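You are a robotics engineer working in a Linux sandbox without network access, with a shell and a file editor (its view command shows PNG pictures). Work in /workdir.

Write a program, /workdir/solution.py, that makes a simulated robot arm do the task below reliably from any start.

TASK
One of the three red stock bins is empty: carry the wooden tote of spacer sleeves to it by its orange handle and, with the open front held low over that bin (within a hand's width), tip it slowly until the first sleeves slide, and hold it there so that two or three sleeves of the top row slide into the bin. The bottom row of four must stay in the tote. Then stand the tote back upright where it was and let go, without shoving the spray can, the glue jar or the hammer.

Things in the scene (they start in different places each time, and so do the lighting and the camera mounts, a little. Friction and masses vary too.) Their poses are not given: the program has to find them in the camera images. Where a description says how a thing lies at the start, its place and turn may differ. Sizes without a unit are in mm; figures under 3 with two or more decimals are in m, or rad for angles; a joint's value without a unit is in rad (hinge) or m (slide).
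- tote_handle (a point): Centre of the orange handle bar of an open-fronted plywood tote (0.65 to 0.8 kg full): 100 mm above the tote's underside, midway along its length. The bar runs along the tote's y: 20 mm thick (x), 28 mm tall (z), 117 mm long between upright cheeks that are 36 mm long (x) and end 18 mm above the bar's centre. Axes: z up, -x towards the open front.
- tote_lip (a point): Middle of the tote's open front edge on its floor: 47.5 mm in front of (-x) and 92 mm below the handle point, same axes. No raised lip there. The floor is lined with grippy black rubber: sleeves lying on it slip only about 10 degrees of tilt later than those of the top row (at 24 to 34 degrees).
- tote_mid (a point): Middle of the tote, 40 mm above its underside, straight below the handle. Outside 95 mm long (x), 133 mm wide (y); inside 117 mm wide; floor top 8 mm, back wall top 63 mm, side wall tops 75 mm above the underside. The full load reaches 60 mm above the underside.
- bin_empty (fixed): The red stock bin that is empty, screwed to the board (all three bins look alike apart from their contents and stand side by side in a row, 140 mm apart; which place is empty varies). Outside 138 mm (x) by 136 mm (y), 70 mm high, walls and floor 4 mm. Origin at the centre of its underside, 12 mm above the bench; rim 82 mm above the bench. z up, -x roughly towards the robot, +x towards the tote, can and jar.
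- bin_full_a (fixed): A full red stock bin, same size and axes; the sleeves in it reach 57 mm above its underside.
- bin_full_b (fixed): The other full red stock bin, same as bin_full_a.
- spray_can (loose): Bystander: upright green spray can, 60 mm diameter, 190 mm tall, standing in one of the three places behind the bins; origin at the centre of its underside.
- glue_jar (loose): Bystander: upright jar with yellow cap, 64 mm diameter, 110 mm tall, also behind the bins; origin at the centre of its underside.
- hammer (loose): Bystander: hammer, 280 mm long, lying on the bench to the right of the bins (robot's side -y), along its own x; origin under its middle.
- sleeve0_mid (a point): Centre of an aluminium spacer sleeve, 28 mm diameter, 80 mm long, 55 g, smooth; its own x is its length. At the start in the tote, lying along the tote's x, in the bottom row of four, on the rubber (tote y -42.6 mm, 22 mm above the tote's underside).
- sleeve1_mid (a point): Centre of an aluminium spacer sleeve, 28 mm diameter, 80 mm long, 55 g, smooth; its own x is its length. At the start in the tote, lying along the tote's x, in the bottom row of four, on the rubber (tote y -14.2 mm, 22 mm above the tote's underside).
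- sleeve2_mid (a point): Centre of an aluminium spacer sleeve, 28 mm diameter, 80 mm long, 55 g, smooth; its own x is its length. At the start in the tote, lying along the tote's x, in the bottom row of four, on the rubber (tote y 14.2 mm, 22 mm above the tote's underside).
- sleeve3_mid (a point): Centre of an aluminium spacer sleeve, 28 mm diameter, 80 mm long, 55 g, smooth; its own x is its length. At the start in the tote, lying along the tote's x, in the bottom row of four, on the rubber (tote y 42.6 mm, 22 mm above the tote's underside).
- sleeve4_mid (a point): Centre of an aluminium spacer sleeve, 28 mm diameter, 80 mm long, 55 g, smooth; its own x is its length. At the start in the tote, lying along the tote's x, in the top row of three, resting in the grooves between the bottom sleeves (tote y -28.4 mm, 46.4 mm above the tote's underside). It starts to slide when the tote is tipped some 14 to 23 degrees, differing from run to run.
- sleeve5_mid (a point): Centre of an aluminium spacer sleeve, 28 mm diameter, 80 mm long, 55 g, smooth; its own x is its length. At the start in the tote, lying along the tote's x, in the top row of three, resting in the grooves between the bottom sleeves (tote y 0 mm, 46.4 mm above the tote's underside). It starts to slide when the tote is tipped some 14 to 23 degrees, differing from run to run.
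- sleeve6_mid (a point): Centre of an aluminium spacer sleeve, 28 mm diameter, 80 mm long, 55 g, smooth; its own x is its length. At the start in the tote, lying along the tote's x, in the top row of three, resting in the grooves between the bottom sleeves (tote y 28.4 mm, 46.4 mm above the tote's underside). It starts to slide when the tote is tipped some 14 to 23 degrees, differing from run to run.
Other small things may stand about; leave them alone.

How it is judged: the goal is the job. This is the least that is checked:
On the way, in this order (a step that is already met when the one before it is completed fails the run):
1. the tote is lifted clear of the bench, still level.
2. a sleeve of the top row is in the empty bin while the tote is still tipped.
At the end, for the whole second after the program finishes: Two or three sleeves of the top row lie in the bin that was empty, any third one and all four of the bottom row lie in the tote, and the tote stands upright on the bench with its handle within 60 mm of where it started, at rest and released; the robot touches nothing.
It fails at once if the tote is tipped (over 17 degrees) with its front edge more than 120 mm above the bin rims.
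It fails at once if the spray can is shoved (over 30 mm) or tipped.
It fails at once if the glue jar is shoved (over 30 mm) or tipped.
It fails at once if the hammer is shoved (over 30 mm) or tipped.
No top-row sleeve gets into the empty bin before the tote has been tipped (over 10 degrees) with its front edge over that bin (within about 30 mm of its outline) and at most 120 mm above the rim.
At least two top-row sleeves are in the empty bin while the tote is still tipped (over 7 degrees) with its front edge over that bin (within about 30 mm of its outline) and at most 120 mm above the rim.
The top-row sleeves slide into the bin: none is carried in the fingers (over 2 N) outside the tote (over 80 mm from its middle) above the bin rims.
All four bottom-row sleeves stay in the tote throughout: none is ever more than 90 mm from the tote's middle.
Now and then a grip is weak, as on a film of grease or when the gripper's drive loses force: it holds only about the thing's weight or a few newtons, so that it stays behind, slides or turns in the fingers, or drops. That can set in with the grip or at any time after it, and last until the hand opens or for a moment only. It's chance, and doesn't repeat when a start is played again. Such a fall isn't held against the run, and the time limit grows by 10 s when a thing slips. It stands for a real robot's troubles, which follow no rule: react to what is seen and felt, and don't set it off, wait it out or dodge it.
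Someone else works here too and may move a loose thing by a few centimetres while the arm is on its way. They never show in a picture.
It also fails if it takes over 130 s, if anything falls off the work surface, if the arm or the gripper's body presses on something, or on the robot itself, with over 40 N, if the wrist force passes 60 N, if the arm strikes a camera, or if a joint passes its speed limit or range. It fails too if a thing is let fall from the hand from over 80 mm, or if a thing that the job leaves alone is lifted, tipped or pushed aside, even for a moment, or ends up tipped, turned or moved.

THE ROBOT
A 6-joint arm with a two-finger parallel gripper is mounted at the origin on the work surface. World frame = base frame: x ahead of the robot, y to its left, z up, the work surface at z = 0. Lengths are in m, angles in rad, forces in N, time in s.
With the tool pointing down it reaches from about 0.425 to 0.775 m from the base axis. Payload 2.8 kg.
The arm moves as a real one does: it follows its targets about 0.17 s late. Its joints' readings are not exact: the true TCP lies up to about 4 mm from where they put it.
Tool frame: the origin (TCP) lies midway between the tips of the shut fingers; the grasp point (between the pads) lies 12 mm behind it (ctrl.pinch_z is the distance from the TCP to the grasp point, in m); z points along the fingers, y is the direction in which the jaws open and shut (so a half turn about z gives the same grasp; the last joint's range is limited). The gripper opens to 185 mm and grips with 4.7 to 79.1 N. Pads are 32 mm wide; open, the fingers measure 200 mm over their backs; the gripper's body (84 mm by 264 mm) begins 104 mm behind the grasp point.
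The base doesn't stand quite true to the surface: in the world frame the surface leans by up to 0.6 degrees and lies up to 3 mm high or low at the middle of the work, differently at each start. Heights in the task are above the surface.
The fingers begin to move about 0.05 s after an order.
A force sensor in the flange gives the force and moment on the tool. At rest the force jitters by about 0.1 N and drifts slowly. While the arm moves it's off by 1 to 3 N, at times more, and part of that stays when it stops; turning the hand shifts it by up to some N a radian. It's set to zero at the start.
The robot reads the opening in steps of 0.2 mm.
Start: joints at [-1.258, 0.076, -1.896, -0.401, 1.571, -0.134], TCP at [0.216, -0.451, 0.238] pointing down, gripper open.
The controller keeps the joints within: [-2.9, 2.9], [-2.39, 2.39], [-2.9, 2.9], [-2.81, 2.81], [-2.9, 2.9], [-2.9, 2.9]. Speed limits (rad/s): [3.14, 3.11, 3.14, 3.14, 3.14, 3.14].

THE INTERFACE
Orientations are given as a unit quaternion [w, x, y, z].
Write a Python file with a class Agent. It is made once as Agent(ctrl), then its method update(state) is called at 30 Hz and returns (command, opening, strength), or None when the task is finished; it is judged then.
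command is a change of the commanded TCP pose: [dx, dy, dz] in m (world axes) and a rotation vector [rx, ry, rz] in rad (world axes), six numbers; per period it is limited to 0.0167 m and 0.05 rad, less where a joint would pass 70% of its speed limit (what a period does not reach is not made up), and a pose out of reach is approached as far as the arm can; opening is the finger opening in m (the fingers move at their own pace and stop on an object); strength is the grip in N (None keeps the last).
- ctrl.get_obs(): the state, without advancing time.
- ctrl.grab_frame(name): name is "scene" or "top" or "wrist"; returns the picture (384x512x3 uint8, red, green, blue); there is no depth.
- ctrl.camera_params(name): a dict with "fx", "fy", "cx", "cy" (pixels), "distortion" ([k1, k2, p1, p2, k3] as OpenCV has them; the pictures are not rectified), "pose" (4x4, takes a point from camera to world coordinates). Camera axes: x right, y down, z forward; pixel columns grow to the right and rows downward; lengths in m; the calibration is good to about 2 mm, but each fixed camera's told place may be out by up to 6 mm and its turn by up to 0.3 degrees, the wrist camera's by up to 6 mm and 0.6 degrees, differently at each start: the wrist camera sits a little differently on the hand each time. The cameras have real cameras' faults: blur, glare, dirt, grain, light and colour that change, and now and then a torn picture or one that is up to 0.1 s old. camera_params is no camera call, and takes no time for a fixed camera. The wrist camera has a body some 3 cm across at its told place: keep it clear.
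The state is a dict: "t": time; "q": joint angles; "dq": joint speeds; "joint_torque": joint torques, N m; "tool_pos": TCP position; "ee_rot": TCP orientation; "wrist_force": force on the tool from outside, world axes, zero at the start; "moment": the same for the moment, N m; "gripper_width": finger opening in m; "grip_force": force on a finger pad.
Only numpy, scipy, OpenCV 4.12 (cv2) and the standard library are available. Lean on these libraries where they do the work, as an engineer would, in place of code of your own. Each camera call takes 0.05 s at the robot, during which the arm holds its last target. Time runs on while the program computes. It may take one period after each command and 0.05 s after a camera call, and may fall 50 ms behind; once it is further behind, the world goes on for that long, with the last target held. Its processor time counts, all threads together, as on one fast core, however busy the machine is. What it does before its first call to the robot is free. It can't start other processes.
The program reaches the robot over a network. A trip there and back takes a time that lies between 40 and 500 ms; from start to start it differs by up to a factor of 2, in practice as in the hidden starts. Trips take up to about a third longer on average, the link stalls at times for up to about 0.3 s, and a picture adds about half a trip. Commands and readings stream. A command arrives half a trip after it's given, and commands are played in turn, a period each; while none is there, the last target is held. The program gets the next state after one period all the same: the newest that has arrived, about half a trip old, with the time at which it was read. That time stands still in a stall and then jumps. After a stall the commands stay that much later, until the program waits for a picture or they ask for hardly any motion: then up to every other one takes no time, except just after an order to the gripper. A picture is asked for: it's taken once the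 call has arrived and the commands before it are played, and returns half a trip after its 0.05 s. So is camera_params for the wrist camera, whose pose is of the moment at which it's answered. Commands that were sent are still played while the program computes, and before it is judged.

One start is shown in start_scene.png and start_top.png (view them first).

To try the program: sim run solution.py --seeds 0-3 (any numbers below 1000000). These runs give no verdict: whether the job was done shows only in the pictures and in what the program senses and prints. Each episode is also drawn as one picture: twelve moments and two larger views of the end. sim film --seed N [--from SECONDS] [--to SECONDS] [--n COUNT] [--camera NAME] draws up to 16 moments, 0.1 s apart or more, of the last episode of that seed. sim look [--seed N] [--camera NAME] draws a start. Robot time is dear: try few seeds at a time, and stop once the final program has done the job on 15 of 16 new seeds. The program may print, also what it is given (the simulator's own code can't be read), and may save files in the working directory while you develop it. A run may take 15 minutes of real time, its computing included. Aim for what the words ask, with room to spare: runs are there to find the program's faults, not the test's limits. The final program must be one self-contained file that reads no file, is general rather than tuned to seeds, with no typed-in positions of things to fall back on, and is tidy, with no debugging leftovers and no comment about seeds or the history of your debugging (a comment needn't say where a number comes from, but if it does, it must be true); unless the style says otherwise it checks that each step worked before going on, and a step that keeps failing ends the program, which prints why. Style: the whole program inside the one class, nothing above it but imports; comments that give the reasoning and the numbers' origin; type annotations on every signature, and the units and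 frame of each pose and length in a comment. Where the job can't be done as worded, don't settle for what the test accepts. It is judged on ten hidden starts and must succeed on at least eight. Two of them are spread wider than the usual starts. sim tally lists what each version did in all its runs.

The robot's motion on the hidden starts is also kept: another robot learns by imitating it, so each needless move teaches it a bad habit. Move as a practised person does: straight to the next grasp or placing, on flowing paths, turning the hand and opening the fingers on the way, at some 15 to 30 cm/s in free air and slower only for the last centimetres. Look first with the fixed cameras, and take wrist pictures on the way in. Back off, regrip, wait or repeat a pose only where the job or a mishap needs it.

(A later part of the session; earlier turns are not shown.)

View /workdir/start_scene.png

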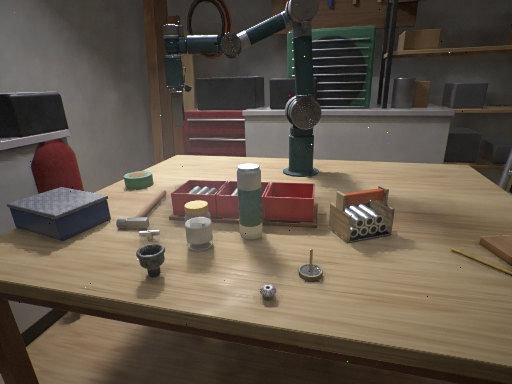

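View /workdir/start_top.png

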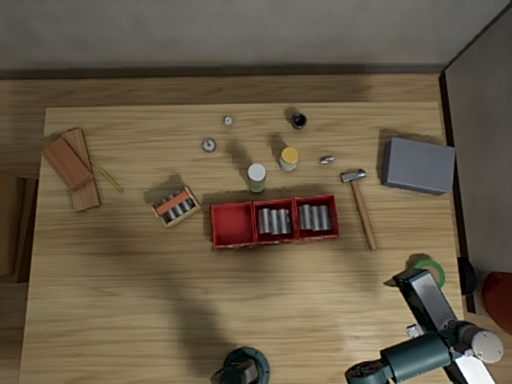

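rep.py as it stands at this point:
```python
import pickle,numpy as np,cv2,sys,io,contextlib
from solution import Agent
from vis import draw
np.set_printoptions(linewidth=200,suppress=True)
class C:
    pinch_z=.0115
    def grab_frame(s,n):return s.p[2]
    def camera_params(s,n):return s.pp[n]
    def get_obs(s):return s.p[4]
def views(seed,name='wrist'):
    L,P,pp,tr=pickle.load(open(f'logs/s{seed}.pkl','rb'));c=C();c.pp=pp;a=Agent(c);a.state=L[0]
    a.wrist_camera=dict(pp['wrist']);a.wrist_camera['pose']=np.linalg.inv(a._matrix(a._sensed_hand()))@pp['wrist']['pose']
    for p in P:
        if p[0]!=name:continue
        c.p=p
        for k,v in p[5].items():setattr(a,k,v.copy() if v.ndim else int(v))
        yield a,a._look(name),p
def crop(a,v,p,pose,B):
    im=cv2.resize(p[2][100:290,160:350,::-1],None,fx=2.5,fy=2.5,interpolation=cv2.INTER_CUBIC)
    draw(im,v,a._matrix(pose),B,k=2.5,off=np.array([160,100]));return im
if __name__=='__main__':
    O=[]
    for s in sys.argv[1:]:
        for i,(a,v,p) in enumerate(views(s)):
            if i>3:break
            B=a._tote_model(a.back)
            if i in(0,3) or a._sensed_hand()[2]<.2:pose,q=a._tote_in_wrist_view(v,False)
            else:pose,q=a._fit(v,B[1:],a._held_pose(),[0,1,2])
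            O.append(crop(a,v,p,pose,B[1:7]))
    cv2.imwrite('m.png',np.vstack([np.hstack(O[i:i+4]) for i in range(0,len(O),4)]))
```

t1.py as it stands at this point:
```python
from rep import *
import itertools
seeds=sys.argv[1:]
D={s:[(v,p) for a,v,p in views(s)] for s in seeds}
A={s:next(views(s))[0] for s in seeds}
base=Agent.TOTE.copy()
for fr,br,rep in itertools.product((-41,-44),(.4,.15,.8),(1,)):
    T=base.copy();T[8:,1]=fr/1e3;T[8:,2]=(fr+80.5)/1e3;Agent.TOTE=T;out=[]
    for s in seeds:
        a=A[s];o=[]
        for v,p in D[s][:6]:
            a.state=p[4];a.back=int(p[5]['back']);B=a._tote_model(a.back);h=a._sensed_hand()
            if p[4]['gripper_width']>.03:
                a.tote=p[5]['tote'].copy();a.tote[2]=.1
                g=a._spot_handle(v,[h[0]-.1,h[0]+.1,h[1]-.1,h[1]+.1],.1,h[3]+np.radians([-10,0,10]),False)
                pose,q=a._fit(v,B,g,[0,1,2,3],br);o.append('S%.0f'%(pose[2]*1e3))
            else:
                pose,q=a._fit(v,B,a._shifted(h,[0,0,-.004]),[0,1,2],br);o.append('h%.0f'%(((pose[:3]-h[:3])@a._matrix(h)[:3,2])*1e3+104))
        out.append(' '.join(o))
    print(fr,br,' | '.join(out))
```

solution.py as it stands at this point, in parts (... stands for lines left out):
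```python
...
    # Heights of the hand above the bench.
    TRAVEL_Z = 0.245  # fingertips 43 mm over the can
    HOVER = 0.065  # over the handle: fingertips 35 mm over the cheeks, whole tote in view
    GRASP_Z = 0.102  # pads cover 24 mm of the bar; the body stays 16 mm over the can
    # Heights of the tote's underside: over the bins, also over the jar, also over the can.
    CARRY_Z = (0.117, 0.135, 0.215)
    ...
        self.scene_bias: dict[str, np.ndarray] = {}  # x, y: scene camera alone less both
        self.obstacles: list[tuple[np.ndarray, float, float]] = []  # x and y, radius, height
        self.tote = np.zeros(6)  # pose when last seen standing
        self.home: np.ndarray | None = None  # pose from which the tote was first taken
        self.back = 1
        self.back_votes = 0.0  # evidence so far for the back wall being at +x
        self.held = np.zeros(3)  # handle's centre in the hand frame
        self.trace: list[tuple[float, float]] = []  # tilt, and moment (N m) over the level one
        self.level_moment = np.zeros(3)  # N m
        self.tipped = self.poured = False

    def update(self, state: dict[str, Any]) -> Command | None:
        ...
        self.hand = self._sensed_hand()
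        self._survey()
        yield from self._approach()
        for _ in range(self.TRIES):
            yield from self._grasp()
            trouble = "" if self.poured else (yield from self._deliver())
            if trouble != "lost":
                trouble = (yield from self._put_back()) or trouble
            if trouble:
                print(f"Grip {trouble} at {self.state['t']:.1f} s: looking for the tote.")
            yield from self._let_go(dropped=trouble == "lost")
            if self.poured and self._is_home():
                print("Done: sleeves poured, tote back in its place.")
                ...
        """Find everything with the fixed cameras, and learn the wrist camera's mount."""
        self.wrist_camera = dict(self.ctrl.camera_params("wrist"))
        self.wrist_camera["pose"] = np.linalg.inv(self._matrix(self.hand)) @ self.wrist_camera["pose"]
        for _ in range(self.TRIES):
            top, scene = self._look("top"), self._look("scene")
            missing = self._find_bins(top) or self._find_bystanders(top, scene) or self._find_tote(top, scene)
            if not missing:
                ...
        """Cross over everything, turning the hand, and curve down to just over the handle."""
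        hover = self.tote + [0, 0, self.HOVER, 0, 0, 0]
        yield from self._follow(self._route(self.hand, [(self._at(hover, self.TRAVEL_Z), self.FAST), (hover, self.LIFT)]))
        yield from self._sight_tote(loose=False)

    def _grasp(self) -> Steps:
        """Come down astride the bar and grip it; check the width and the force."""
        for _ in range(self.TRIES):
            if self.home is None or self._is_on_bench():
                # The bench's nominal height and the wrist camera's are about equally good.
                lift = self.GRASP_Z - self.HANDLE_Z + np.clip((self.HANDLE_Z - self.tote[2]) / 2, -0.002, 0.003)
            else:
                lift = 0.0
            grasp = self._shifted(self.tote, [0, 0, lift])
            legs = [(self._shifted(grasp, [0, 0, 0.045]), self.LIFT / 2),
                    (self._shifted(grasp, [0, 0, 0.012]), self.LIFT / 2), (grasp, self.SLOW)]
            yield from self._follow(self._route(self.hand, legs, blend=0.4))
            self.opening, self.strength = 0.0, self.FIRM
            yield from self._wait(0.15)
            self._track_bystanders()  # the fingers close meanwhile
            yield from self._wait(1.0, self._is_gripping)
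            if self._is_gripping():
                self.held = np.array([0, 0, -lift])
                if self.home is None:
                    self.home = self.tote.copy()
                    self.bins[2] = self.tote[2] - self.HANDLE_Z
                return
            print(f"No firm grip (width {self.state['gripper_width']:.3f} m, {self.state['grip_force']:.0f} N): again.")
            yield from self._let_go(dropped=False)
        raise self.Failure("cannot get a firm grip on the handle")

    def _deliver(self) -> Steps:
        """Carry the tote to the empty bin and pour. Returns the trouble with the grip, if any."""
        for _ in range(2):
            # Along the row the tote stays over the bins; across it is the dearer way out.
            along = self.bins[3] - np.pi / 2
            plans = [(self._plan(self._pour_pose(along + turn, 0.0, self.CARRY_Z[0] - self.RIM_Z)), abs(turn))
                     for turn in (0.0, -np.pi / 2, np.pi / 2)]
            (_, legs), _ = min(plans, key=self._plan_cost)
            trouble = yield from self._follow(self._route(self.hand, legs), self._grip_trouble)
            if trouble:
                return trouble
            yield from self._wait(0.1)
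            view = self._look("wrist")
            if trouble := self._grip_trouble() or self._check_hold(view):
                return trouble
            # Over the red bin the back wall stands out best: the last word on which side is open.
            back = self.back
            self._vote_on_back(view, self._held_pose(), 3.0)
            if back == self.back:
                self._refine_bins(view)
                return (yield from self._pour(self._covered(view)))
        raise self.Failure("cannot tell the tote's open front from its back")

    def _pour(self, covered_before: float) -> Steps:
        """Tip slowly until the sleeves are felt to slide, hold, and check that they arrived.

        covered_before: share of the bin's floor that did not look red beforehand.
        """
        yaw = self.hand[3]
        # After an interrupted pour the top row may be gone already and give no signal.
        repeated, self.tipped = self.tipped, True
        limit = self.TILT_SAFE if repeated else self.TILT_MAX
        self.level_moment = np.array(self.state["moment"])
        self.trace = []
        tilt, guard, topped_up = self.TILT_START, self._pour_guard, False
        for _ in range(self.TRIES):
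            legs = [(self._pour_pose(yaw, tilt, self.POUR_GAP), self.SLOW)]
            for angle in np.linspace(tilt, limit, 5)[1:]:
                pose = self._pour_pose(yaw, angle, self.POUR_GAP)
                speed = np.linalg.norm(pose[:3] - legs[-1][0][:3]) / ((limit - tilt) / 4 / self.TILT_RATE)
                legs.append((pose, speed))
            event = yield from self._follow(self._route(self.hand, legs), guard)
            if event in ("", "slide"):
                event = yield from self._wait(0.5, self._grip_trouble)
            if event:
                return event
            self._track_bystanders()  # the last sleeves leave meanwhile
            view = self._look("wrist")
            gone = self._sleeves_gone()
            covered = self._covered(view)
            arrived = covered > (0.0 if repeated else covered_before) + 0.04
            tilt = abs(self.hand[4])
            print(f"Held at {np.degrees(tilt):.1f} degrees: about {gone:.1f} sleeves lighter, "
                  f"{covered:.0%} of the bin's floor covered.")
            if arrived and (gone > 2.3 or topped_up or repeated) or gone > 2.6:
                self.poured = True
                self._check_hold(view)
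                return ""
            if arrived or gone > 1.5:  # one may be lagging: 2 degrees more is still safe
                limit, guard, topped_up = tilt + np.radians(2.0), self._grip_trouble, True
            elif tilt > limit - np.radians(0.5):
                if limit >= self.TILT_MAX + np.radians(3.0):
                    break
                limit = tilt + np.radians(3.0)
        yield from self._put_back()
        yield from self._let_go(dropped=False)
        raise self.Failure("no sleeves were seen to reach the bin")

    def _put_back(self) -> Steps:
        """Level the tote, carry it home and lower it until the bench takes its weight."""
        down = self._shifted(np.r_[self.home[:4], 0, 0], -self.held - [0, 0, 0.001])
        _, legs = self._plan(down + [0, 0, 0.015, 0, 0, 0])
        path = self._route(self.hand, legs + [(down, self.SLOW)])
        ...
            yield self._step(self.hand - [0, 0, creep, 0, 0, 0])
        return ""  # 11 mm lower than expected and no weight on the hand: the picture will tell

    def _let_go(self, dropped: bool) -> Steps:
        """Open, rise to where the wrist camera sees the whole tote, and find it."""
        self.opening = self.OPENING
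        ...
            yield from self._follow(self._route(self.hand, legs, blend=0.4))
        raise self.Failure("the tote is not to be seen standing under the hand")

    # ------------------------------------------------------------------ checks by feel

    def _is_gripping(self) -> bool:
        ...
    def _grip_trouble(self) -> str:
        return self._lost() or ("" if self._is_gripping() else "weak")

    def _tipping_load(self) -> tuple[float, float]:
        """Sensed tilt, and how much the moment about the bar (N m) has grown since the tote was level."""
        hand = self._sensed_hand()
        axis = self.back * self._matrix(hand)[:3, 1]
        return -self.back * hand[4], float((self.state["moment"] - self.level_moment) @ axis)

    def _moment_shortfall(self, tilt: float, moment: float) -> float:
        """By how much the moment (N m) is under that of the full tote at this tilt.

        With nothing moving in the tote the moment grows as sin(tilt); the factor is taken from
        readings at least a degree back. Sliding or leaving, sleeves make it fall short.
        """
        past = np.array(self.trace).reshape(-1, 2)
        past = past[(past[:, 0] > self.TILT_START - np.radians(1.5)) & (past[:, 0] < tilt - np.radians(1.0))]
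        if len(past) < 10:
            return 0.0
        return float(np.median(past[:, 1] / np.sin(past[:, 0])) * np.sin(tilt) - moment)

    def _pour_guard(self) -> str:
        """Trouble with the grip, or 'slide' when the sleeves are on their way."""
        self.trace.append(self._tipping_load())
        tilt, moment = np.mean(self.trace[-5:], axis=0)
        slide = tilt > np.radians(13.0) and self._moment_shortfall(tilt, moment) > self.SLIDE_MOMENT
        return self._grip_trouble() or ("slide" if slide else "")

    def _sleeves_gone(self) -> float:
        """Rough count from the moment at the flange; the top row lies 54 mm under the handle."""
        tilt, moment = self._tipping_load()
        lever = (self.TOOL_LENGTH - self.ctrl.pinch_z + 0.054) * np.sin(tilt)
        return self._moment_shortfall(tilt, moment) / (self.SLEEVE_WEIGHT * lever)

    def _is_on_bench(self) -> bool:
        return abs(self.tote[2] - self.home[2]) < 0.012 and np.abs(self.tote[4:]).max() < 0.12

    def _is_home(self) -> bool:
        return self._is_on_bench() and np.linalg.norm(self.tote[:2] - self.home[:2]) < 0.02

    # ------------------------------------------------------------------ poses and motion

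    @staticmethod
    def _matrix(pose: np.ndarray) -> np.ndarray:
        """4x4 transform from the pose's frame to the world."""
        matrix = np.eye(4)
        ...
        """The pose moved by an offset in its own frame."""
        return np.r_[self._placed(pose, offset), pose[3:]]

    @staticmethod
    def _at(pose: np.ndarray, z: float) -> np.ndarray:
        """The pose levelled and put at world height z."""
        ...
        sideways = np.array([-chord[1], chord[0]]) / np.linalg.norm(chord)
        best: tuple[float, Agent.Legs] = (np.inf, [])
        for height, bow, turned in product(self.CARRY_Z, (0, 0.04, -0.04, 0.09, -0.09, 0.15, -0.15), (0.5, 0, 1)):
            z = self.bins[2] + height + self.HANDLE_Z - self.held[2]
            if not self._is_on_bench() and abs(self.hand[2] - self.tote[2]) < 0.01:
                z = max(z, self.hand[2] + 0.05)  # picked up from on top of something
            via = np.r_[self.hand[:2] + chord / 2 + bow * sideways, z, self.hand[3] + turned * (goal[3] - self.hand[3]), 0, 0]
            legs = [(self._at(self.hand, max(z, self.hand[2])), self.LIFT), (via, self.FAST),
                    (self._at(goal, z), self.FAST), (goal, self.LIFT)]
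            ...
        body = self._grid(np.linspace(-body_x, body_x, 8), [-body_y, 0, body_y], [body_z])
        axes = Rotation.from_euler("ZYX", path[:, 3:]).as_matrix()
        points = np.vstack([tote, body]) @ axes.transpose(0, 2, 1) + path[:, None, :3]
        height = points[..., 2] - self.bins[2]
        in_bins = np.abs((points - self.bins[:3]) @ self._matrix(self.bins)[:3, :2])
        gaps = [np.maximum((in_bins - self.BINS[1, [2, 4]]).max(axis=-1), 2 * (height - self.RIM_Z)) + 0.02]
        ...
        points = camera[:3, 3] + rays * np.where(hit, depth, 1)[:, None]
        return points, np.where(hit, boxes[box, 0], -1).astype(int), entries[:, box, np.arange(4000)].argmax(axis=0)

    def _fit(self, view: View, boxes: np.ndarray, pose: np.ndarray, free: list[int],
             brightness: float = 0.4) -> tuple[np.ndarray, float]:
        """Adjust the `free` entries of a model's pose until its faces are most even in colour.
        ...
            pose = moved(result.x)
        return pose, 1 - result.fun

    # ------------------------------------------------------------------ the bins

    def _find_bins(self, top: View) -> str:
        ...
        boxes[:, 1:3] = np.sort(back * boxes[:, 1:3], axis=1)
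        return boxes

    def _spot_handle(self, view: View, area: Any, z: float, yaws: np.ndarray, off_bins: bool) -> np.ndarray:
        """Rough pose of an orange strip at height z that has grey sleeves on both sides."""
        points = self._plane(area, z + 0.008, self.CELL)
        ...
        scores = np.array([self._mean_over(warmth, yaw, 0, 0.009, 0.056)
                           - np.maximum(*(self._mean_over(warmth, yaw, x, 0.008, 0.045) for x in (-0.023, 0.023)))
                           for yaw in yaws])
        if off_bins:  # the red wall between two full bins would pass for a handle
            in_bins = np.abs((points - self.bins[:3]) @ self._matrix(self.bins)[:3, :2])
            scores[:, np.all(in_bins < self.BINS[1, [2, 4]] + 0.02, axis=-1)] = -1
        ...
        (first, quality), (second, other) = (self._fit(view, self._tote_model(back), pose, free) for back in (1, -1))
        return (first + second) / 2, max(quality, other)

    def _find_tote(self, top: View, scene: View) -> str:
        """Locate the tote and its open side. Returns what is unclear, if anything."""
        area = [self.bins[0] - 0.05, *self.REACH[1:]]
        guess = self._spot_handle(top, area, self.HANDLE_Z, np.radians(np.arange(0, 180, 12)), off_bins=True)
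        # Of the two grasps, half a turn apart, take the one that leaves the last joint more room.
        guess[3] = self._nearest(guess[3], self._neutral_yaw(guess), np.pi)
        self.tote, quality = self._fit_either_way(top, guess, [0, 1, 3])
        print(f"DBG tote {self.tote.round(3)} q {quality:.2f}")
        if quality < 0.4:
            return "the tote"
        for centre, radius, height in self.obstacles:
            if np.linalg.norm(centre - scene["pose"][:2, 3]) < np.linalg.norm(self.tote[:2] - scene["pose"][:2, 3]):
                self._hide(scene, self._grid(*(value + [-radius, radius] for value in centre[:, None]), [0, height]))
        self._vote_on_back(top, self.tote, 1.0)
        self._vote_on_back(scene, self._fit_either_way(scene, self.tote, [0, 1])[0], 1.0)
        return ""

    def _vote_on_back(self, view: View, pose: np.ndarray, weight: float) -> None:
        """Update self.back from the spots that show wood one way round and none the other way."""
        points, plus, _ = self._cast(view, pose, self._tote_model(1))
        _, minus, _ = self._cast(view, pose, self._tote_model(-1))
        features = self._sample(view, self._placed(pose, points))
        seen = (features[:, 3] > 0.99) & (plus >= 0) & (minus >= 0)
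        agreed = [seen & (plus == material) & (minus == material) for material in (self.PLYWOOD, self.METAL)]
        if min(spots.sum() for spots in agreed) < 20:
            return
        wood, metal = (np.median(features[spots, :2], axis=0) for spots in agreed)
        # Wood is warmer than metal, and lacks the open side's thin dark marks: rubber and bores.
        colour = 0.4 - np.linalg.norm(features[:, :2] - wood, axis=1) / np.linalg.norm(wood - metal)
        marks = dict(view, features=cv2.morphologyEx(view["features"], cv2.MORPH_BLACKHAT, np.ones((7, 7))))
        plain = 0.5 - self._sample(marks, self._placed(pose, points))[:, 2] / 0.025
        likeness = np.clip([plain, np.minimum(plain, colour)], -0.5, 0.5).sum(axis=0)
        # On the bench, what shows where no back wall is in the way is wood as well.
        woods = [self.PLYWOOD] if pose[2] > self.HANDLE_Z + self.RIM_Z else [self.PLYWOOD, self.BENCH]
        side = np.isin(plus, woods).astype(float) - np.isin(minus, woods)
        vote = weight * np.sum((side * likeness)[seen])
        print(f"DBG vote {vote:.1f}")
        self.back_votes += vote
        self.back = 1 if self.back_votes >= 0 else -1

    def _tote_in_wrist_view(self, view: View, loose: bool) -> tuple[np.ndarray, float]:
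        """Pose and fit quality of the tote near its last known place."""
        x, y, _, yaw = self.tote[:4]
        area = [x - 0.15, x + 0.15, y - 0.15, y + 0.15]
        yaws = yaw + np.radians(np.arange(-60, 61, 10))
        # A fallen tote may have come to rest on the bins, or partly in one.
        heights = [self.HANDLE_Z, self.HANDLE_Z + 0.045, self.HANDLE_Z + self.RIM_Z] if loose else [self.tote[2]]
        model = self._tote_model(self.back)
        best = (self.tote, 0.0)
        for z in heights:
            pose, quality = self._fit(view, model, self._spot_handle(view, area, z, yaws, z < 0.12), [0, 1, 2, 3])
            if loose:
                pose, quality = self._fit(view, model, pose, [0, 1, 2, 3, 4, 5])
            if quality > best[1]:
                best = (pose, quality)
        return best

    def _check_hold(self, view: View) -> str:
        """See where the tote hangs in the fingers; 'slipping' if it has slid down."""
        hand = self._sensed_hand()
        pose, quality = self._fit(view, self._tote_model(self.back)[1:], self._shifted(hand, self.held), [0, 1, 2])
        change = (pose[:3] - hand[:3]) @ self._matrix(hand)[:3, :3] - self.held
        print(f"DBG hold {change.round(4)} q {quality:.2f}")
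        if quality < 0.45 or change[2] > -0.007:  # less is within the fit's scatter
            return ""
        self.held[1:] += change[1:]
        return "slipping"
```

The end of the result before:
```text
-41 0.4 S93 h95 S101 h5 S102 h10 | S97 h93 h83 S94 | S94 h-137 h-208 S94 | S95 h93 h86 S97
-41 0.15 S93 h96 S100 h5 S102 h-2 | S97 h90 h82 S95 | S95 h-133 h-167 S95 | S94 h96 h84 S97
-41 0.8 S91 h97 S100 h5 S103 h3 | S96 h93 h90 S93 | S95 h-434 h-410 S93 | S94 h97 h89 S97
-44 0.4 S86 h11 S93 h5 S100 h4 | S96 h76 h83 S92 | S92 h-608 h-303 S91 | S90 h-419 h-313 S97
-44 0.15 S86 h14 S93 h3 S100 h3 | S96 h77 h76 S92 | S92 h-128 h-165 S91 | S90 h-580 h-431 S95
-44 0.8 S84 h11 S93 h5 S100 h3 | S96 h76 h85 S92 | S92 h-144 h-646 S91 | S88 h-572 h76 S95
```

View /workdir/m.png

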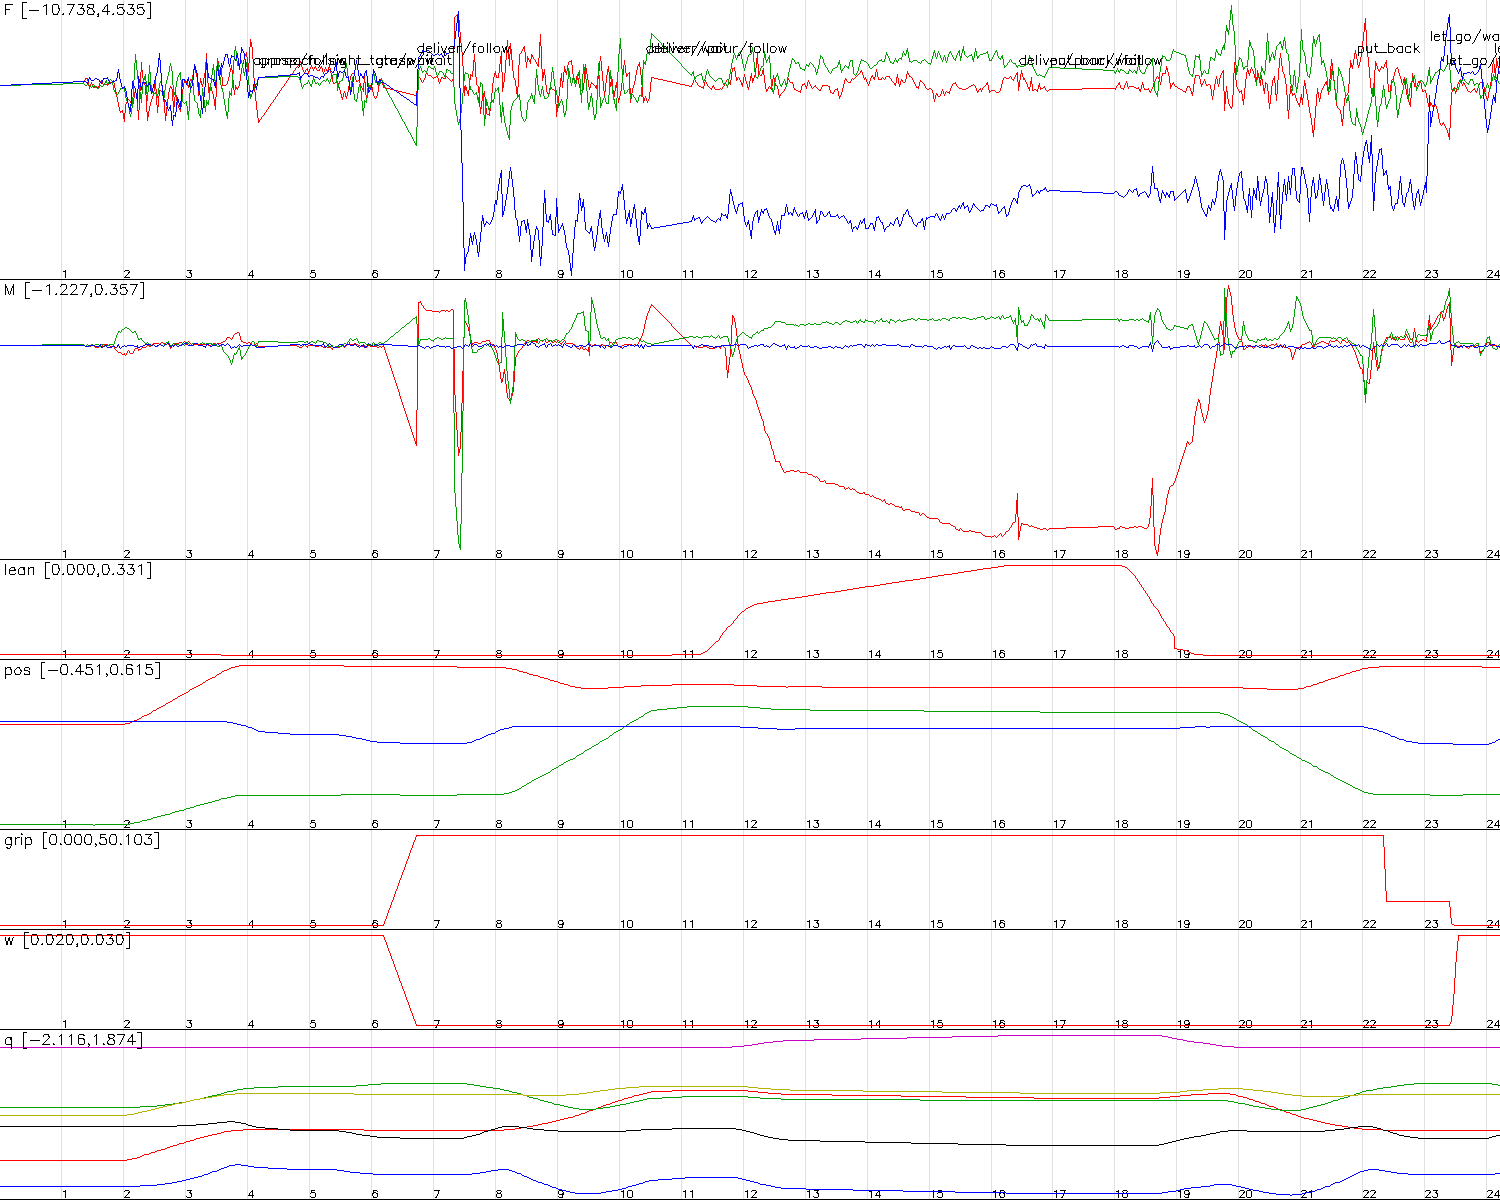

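```bash
cd /workdir; python3 - <<'E'
s=open('solution.py').read()
def cut(a,b,new):
    global s
    i=s.index(a);j=s.index(b,i) if b else len(s);s=s[:i]+new+s[j:]
def rep(a,b):
    global s
    assert s.count(a)==1,(a,s.count(a));s=s.replace(a,b)
cut("    def _fit(self","    # ------------------------------------------------------------------ the bins",'''    @staticmethod
    def _descend(cost: Callable[[np.ndarray], float], pose: np.ndarray, free: list[int],
                 size: float) -> tuple[np.ndarray, float]:
        """The nearby pose of least cost, and that cost; only the `free` entries change."""
        steps = size * np.diag([0.004, 0.004, 0.006, 0.04, 0.08, 0.08])[free]

        def cost_of(change: np.ndarray) -> float:
            return cost(pose + change @ steps)

        simplex = np.eye(len(free) + 1, len(free), -1)
        result = minimize(cost_of, simplex[0], method="Nelder-Mead", bounds=[(-4, 4)] * len(free),
                          options={"initial_simplex": simplex, "xatol": 0.08, "fatol": 1, "maxfev": 30 * len(free)})
        return pose + result.x @ steps, result.fun

    def _fit(self, view: View, boxes: np.ndarray, pose: np.ndarray, free: list[int],
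             brightness: float = 0.4) -> tuple[np.ndarray, float]:
        """Adjust a model's pose until each kind of face is most even in colour.

        No colour is assumed. Also returns the share of the colour variance that is explained.
        """
        weights = np.array([1, 1, brightness], np.float32)

        def unexplained(trial: np.ndarray) -> float:
            colours = self._sample(view, self._placed(trial, points))[:, :3] * weights
            colours -= colours.mean(axis=0)
            between = sum(np.sum(np.bincount(faces, channel) ** 2 / counts) for channel in colours.T)
            return 1 - between / (np.sum(colours ** 2) + 1e-9)

        for size in (1.0, 0.4):  # the second round sees the faces from the better pose
            points, materials, axes = self._cast(view, pose, boxes)
            seen = (materials >= 0) & self._visible(view, pose, points)
            if seen.sum() < 300:
                return pose, 0.0
            points, faces = points[seen], (3 * materials + axes)[seen]
            counts = np.maximum(np.bincount(faces), 1)
            pose, cost = self._descend(unexplained, pose, free, size)
        return pose, 1 - cost

    def _visible(self, view: View, pose: np.ndarray, points: np.ndarray) -> np.ndarray:
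        """Which points in the pose's frame are in the picture and not masked."""
        return self._sample(view, self._placed(pose, points))[:, 3] > 0.99

''')
cut("    def _find_tote(",None,'''    def _find_tote(self, top: View, scene: View) -> str:
        """Locate the tote and its open side. Returns what is unclear, if anything."""
        area = [self.bins[0] - 0.05, *self.REACH[1:]]
        guess = self._spot_handle(top, area, self.HANDLE_Z, np.radians(np.arange(0, 180, 12)))
        # Of the two grasps, half a turn apart, take the one that leaves the last joint more room.
        guess[3] = self._nearest(guess[3], self._neutral_yaw(guess), np.pi)
        self.tote, quality = self._fit_either_way(top, guess, [0, 1, 3])
        print(f"DBG tote {self.tote.round(3)} q {quality:.2f}")
        if quality < 0.4:
            return "the tote"
        for centre, radius, height in self.obstacles:
            if np.linalg.norm(centre - scene["pose"][:2, 3]) < np.linalg.norm(self.tote[:2] - scene["pose"][:2, 3]):
                self._hide(scene, self._grid(*(value + [-radius, radius] for value in centre[:, None]), [0, height]))
        in_scene, _ = self._fit_either_way(scene, self.tote, [0, 1])
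        self.back = 1 if self._vote_on_back(top, self.tote) + self._vote_on_back(scene, in_scene) > 0 else -1
        return ""

    def _vote_on_back(self, view: View, pose: np.ndarray) -> float:
        """Evidence for the back wall being at +x, from the spots that show wood only one way round."""
        points, plus, _ = self._cast(view, pose, self._tote_model(1))
        _, minus, _ = self._cast(view, pose, self._tote_model(-1))
        seen = self._visible(view, pose, points) & (plus >= 0) & (minus >= 0)
        agreed = [seen & (plus == material) & (minus == material) for material in (self.PLYWOOD, self.METAL)]
        if min(spots.sum() for spots in agreed) < 20:
            return 0.0
        # Wood is warmer than metal, and lacks the open side's thin dark marks: rubber and bores.
        colours = self._sample(view, self._placed(pose, points))[:, :2]
        wood, metal = (np.median(colours[spots], axis=0) for spots in agreed)
        warm = 0.4 - np.linalg.norm(colours - wood, axis=1) / np.linalg.norm(wood - metal)
        marks = dict(view, features=cv2.morphologyEx(view["features"], cv2.MORPH_BLACKHAT, np.ones((7, 7))))
        plain = 0.5 - self._sample(marks, self._placed(pose, points))[:, 2] / 0.025
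        likeness = np.clip([plain, np.minimum(plain, warm)], -0.5, 0.5).sum(axis=0)
        woods = [self.PLYWOOD, self.BENCH]
        side = np.isin(plus, woods).astype(float) - np.isin(minus, woods)
        print(f"DBG vote {side[seen] @ likeness[seen]:.0f}")
        return float(side[seen] @ likeness[seen])

    def _match(self, view: View, pose: np.ndarray, free: list[int]) -> tuple[np.ndarray, float]:
        """Adjust the tote's pose until it looks as in its first wrist picture; also the correlation.

        Unlike _fit this ignores the background, so it serves over the bins and gives the height.
        """
        first_view, first_pose = self.portrait

        def colours(source: View, at: np.ndarray) -> np.ndarray:
            values = self._sample(source, self._placed(at, points))[:, :2]
            values -= values.mean(axis=0)
            return values / (np.linalg.norm(values) + 1e-9)

        def mismatch(trial: np.ndarray) -> float:
            return 1 - float(np.sum(colours(view, trial) * reference))

        for size in (1.0, 0.7, 0.3):
            points, materials, _ = self._cast(view, pose, self._tote_model(self.back)[1:])
            points = points[(materials >= 0) & self._visible(view, pose, points) & self._visible(first_view, first_pose, points)]
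            if len(points) < 300:
                return pose, 0.0
            reference = colours(first_view, first_pose)
            pose, cost = self._descend(mismatch, pose, free, size)
        return pose, 1 - cost

    def _tote_in_wrist_view(self, view: View, fallen: bool) -> tuple[np.ndarray, float]:
        """Pose of the tote near its last known place, and the quality of the fit (0 to 1)."""
        x, y, _, yaw = self.tote[:4]
        area = [x - 0.15, x + 0.15, y - 0.15, y + 0.15]
        yaws = yaw + np.radians(np.arange(-60, 61, 10))
        standing = self._spot_handle(view, area, self.HANDLE_Z, yaws)
        if not fallen:
            return self._fit(view, self._tote_model(self.back), standing, [0, 1, 3])
        # It may lean, and have come to rest on the bins or partly in one.
        guesses = [standing] + [self._spot_handle(view, area, self.HANDLE_Z + z, yaws) for z in (0.04, self.RIM_Z)]
        poses, qualities = zip(*(self._match(view, guess, [0, 1, 2, 3, 4, 5]) for guess in guesses))
        pose = poses[np.argmax(qualities)]
        print("DBG fallen", np.round(poses, 3), np.round(qualities, 2))
        if pose[2] < self.HANDLE_Z + 0.012 and np.abs(pose[4:]).max() < 0.15:
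            return self._fit(view, self._tote_model(self.back), self._at(pose, self.HANDLE_Z), [0, 1, 3])
        return pose, max(qualities) ** 2

    def _measure_hold(self, view: View) -> float:
        """Update where the tote hangs sideways in the fingers; returns how far its lowest edge has sunk."""
        hand = self._sensed_hand()
        pose, quality = self._match(view, self._held_pose(), [0, 1, 2, 5])
        offset = (pose[:3] - hand[:3]) @ self._matrix(hand)[:3, :3]
        print(f"DBG hold {(offset - self.held).round(4)} roll {pose[5]:.3f} q {quality:.2f}")
        if quality < 0.6:
            return 0.0
        self.held[:2] = offset[:2]
        return float(self.held[2] - offset[2] + self.TOTE_HALF[1] * abs(pose[5]))

    def _front_is_open(self, view: View) -> bool:
        """Over the empty bin: does its red show where a wall on the side thought open would be?"""
        along = np.linspace(0.0, 0.05, 20)  # the half of the tote that the fingers leave in view

        def colour(x: Any, y: Any, z: float) -> np.ndarray:
            points = self._grid(-self.back * np.asarray(x), y, [z])
            return np.median(self._sample(view, self._placed(self._held_pose(), points))[:, :2], axis=0)

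        wall = colour([0.043, 0.045], along, -0.037)
        beyond = colour([0.056, 0.060], along, -0.037)
        wood = colour(np.linspace(-0.04, 0.04, 20), [0.0625], -0.025)
        print(f"DBG open {np.linalg.norm(wall - beyond):.3f} {np.linalg.norm(wall - wood):.3f}")
        return bool(np.linalg.norm(wall - wood) > 0.4 * np.linalg.norm(wall - beyond))
''')
rep("yaws: np.ndarray, off_bins: bool)","yaws: np.ndarray)")
rep("        if off_bins:  # the red wall between two full bins would pass for a handle","        if z == self.HANDLE_Z:  # on the bench; the red wall between two full bins would pass for it")
cut("    def _grasp(self)","    def _put_back(",'''    def _grasp(self) -> Steps:
        """Come down astride the bar and grip it; check the width and the force."""
        for _ in range(self.TRIES):
            self.held = np.array([0, 0, -self.GRASP_OFFSET])
            grasp = self._shifted(self.tote, -self.held)
            legs = [(self._shifted(grasp, [0, 0, 0.045]), self.LIFT / 2),
                    (self._shifted(grasp, [0, 0, 0.012]), self.LIFT / 2), (grasp, self.SLOW)]
            yield from self._follow(self._route(self.hand, legs, blend=0.4))
            self.opening, self.strength = 0.0, self.FIRM
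            yield from self._wait(0.15)
            self._track_bystanders()  # the fingers close meanwhile
            yield from self._wait(1.0, self._is_gripping)
            if self._is_gripping():
                return
            print(f"No firm grip (width {self.state['gripper_width']:.3f} m, {self.state['grip_force']:.0f} N): again.")
            yield from self._let_go()
        raise self.Failure("cannot get a firm grip on the handle")

    def _deliver(self, first_grip: bool) -> Steps:
        """Carry the tote to the empty bin and pour. Returns the trouble with the grip, if any."""
        for _ in range(2):
            # Along the row the tote stays over the bins; across it is the way out, at a second a radian.
            turns = np.array([0, -np.pi / 2, np.pi / 2])
            goals = [self._pour_pose(self.bins[3] - np.pi / 2 + turn, 0.0, self.CARRY_Z[0] - self.RIM_Z) for turn in turns]
            costs, plans = zip(*(self._plan(goal) for goal in goals))
            print("DBG plan", np.round(costs, 1), [leg[0].round(3).tolist()[:4] for leg in plans[np.argmin(costs + np.abs(turns))]])
            path = self._route(self.hand, plans[np.argmin(costs + np.abs(turns))])
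            if trouble := (yield from self._follow(path, self._grip_trouble)) or (yield from self._wait(0.1)):
                return trouble
            view = self._look("wrist")
            sunk = self._measure_hold(view)
            # Half the pads' hold on the bar gone: take it afresh. If that recurs, pour as it hangs.
            if trouble := self._grip_trouble() or ("slipping" if sunk > 0.012 and first_grip else ""):
                return trouble
            if self._front_is_open(view):
                self._refine_bins(view)
                gap = self.POUR_GAP + np.clip(sunk - 0.003, 0, 0.025)  # 3 mm is the measurement's scatter
                return (yield from self._pour(gap, self._covered(view)))
            print("The back wall faces the bin: going to its other side.")
            self.back = -self.back
        yield from self._give_up("cannot tell the tote's open front from its back")

    def _pour(self, gap: float, covered_before: float) -> Steps:
        """Tip slowly until the sleeves are felt to slide, hold, and check that they arrived.

        gap: of the front edge over the rim; covered_before: see _covered. Returns as _deliver does.
        """
        yaw = self.hand[3]
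        # After an interrupted pour the top row may be gone already and give no signal.
        repeated, self.tipped = self.tipped, True
        limit = self.TILT_SAFE if repeated else self.TILT_MAX
        self.trace = []
        tilt, guard, topped_up = self.TILT_START, self._pour_guard, False
        for _ in range(self.TRIES):
            legs = [(self._pour_pose(yaw, tilt, gap), self.SLOW)]
            for angle in np.linspace(tilt, limit, 5)[1:]:  # short legs keep the front edge in place
                pose = self._pour_pose(yaw, angle, gap)
                legs.append((pose, np.linalg.norm(pose[:3] - legs[-1][0][:3]) * 4 * self.TILT_RATE / (limit - tilt)))
            event = yield from self._follow(self._route(self.hand, legs), guard)
            if event in ("", "slide"):
                event = yield from self._wait(0.5, self._grip_trouble)
            if event:
                return event
            self._track_bystanders()  # the last sleeves leave meanwhile
            view = self._look("wrist")
            if trouble := self._grip_trouble():
                return trouble
            tilt, gone, covered = abs(self.hand[4]), self._sleeves_gone(), self._covered(view)
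            arrived = covered > (0.0 if repeated else covered_before) + 0.04  # a sleeve on end covers 5 %
            print(f"Held at {np.degrees(tilt):.1f} degrees: about {gone:.1f} sleeves lighter, "
                  f"{covered:.0%} of the bin's floor covered (before: {covered_before:.0%}).")
            if gone > 2.6 or (arrived and (gone > 2.2 or topped_up or repeated)):
                self.poured = True
                return ""
            if arrived or gone > 1.5:  # one may be lagging: 2 degrees more is still safe
                if topped_up:
                    break
                limit, guard, topped_up = tilt + np.radians(2.0), self._grip_trouble, True
            elif tilt > limit - np.radians(0.5):  # nothing has left, so the bottom row is 10 degrees away
                limit = tilt + np.radians(2.5)
        yield from self._give_up("no sleeves were seen to reach the bin")

    def _give_up(self, reason: str) -> Steps:
        """Put the tote back before ending."""
        yield from self._put_back()
        yield from self._let_go()
        raise self.Failure(reason)

''')
rep('''        for _ in range(self.TRIES):
            yield from self._grasp()
            trouble = "" if self.poured else (yield from self._deliver())''','''        for attempt in range(self.TRIES):
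            yield from self._grasp()
            trouble = "" if self.poured else (yield from self._deliver(first_grip=attempt == 0))''')
rep('self._let_go(dropped=trouble == "lost")','self._let_go(fallen=trouble == "lost")')
rep("yield from self._sight_tote(loose=False)\n","view = yield from self._sight_tote(fallen=False)\n        self.home, self.portrait = self.tote.copy(), (view, self.tote.copy())\n")
cut("    def _let_go(","    # ------------------------------------------------------------------ checks by feel",'''    def _let_go(self, fallen: bool = False) -> Steps:
        """Open, go to where the wrist camera sees the whole tote, and find it."""
        self.opening = self.OPENING
        if fallen:  # self.tote is where the handle was when it left the fingers
            z = max(self.hand[2], self.tote[2] + self.HOVER)
            legs = [(self._at(self.hand, z), self.LIFT), (self._at(self.tote, z), self.LIFT)]
        else:
            self.tote = self._shifted(self.hand, self.held)
            yield from self._wait(0.25)  # the pads leave the bar within 0.15 s
            legs = [(self._shifted(self.hand, [0, 0, self.HOVER]), self.LIFT)]
        yield from self._follow(self._route(self.hand, legs, blend=0.4))
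        yield from self._sight_tote(fallen or self.tote[2] > self.HANDLE_Z + 0.012)

    def _sight_tote(self, fallen: bool) -> Steps:
        """Find the tote with the wrist camera; if it has moved, look again from over it. Returns the view."""
        for _ in range(self.TRIES + 1):
            yield from self._wait(0.1)
            view = self._look("wrist")
            pose, quality = self._tote_in_wrist_view(view, fallen)
            print(f"DBG sight {pose.round(4)} q {quality:.2f} d {(pose - self.tote).round(4)}")
            if quality < 0.45:
                continue
            moved = np.linalg.norm(pose[:3] - self.tote[:3]) > 0.022 or abs(pose[3] - self.tote[3]) > 0.2
            self.tote = pose
            if not moved:
                return view
            if np.abs(pose[4:]).max() > 0.5:
                raise self.Failure("the tote has toppled")
            hover = self._shifted(pose, [0, 0, self.HOVER])
            legs = [(self._at(hover, max(self.hand[2], hover[2])), self.LIFT), (hover, self.LIFT)]
            yield from self._follow(self._route(self.hand, legs, blend=0.4))
        raise self.Failure("the tote is not to be seen standing under the hand")

''')
cut("    def _tipping_load(","    # ------------------------------------------------------------------ poses and motion",'''    def _tipping_load(self) -> tuple[float, float]:
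        """Sensed tilt, and the moment about the bar (N m), counted so that it grows with the tilt."""
        hand = self._sensed_hand()
        return -self.back * hand[4], float(self.back * self.state["moment"] @ self._matrix(hand)[:3, 1])

    def _moment_shortfall(self, tilt: float, moment: float) -> float:
        """By how much the moment (N m) is under that of the full tote at this tilt.

        While nothing moves in the tote, it grows from the level reading as sin(tilt); the factor
        comes from readings at least a degree back. Sleeves that slide or leave make it fall short.
        """
        tilts, moments = np.transpose(self.trace)
        level = np.median(moments[:8])  # the readings come late, so these are from before the tipping
        past = (tilts > self.TILT_START - np.radians(1.5)) & (tilts < tilt - np.radians(1.0))
        if past.sum() < 10:
            return 0.0
        return float(level + np.median((moments[past] - level) / np.sin(tilts[past])) * np.sin(tilt) - moment)

    def _pour_guard(self) -> str:
        """Trouble with the grip, or 'slide' when the sleeves are on their way."""
        self.trace.append(self._tipping_load())
        tilt, moment = np.median(self.trace[-5:], axis=0)
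        slide = tilt > np.radians(13.0) and self._moment_shortfall(tilt, moment) > self.SLIDE_MOMENT
        return self._grip_trouble() or ("slide" if slide else "")

    def _sleeves_gone(self) -> float:
        """Rough count from the moment at the flange; the top row lies 54 mm under the handle."""
        tilt, moment = self._tipping_load()
        lever = (self.TOOL_LENGTH - self.ctrl.pinch_z + 0.054) * np.sin(tilt)
        return self._moment_shortfall(tilt, moment) / (self.SLEEVE_WEIGHT * lever)

    def _is_home(self) -> bool:
        """Was the tote last seen upright on the bench where it was taken from?"""
        offset = np.abs(self.tote - self.home)
        return bool(np.linalg.norm(offset[:2]) < 0.02 and offset[2] < 0.012 and offset[4:].max() < 0.05)

''')
cut("    @staticmethod\n    def _plan_cost","    def _risk","")
rep('''            z = self.bins[2] + height + self.HANDLE_Z - self.held[2]
            if not self._is_on_bench() and abs(self.hand[2] - self.tote[2]) < 0.01:
                z = max(z, self.hand[2] + 0.05)  # picked up from on top of something
''','''            z = height + self.HANDLE_Z - self.held[2]
''')
rep("height = points[..., 2] - self.bins[2]","height = points[..., 2]")
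rep("    GRASP_Z = 0.102  # pads cover 24 mm of the bar; the body stays 16 mm over the can","    GRASP_OFFSET = 0.002  # over the handle: pads cover 24 mm of it, the body stays 16 mm over the can")
rep("        self.home: np.ndarray | None = None  # pose from which the tote was first taken\n","        self.home = np.zeros(6)  # pose from which it was first taken\n        self.portrait: tuple[Agent.View, np.ndarray] = ({}, self.home)  # wrist view of it there, and its pose\n")
rep("        self.back_votes = 0.0  # evidence so far for the back wall being at +x\n","")
rep("  # tilt, and moment (N m) over the level one\n        self.level_moment = np.zeros(3)  # N m\n","  # tilt and moment (N m) during the pour\n")
rep("down = self._shifted(np.r_[self.home[:4], 0, 0], -self.held - [0, 0, 0.001])","down = self._shifted(self.home, -self.held - [0, 0, 0.001])")
open('solution.py','w').write(s)
E
cat > t1.py <<'E'
from rep import *
import time
for s in sys.argv[1:]:
    n=0
    for a,v,p in views(s):
        if n==0:
            a.tote,q=a._tote_in_wrist_view(v,False);a.portrait=(v,a.tote.copy());print('seed',s,a.tote.round(4),q);home=a.tote.copy()
        elif p[4]['gripper_width']<.03:
            h=a._sensed_hand()
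            if abs(h[4])<.05:
                if n==1:dz=p[5]['held'][2]*-1+p[5]['tote'][2]-.1 if int(s)<4 and p[5]['tote'][2]!=.1 else -p[5]['held'][2]
                for z0 in (0,.015):
                    a.held=np.array([0,0,-dz+z0]);t=time.process_time();a._measure_hold(v)
                a.held[2]=-dz;a._front_is_open(v);a.back*=-1;a._front_is_open(v);print(time.process_time()-t)
        elif n<4:
            a.tote=home.copy();print(a._tote_in_wrist_view(v,True))
        n+=1
E
OMP_NUM_THREADS=1 python3 t1.py 0 1 2 3
```

```text
seed 0 [ 0.6358  0.0972  0.1    -0.208   0.      0.    ] 0.7699127473607544
Traceback (most recent call last):
  File "/workdir/t1.py", line 13, in <module>
    a.held=np.array([0,0,-dz+z0]);t=time.process_time();a._measure_hold(v)
                                                        ~~~~~~~~~~~~~~~^^^
  File "/workdir/solution.py", line 847, in _measure_hold
    pose, quality = self._match(view, self._held_pose(), [0, 1, 2, 5])
                    ~~~~~~~~~~~^^^^^^^^^^^^^^^^^^^^^^^^^^^^^^^^^^^^^^^
  File "/workdir/solution.py", line 810, in _match
    def colours(source: View, at: np.ndarray) -> np.ndarray:
                        ^^^^
NameError: name 'View' is not defined. Did you mean: 'self.View'?
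```

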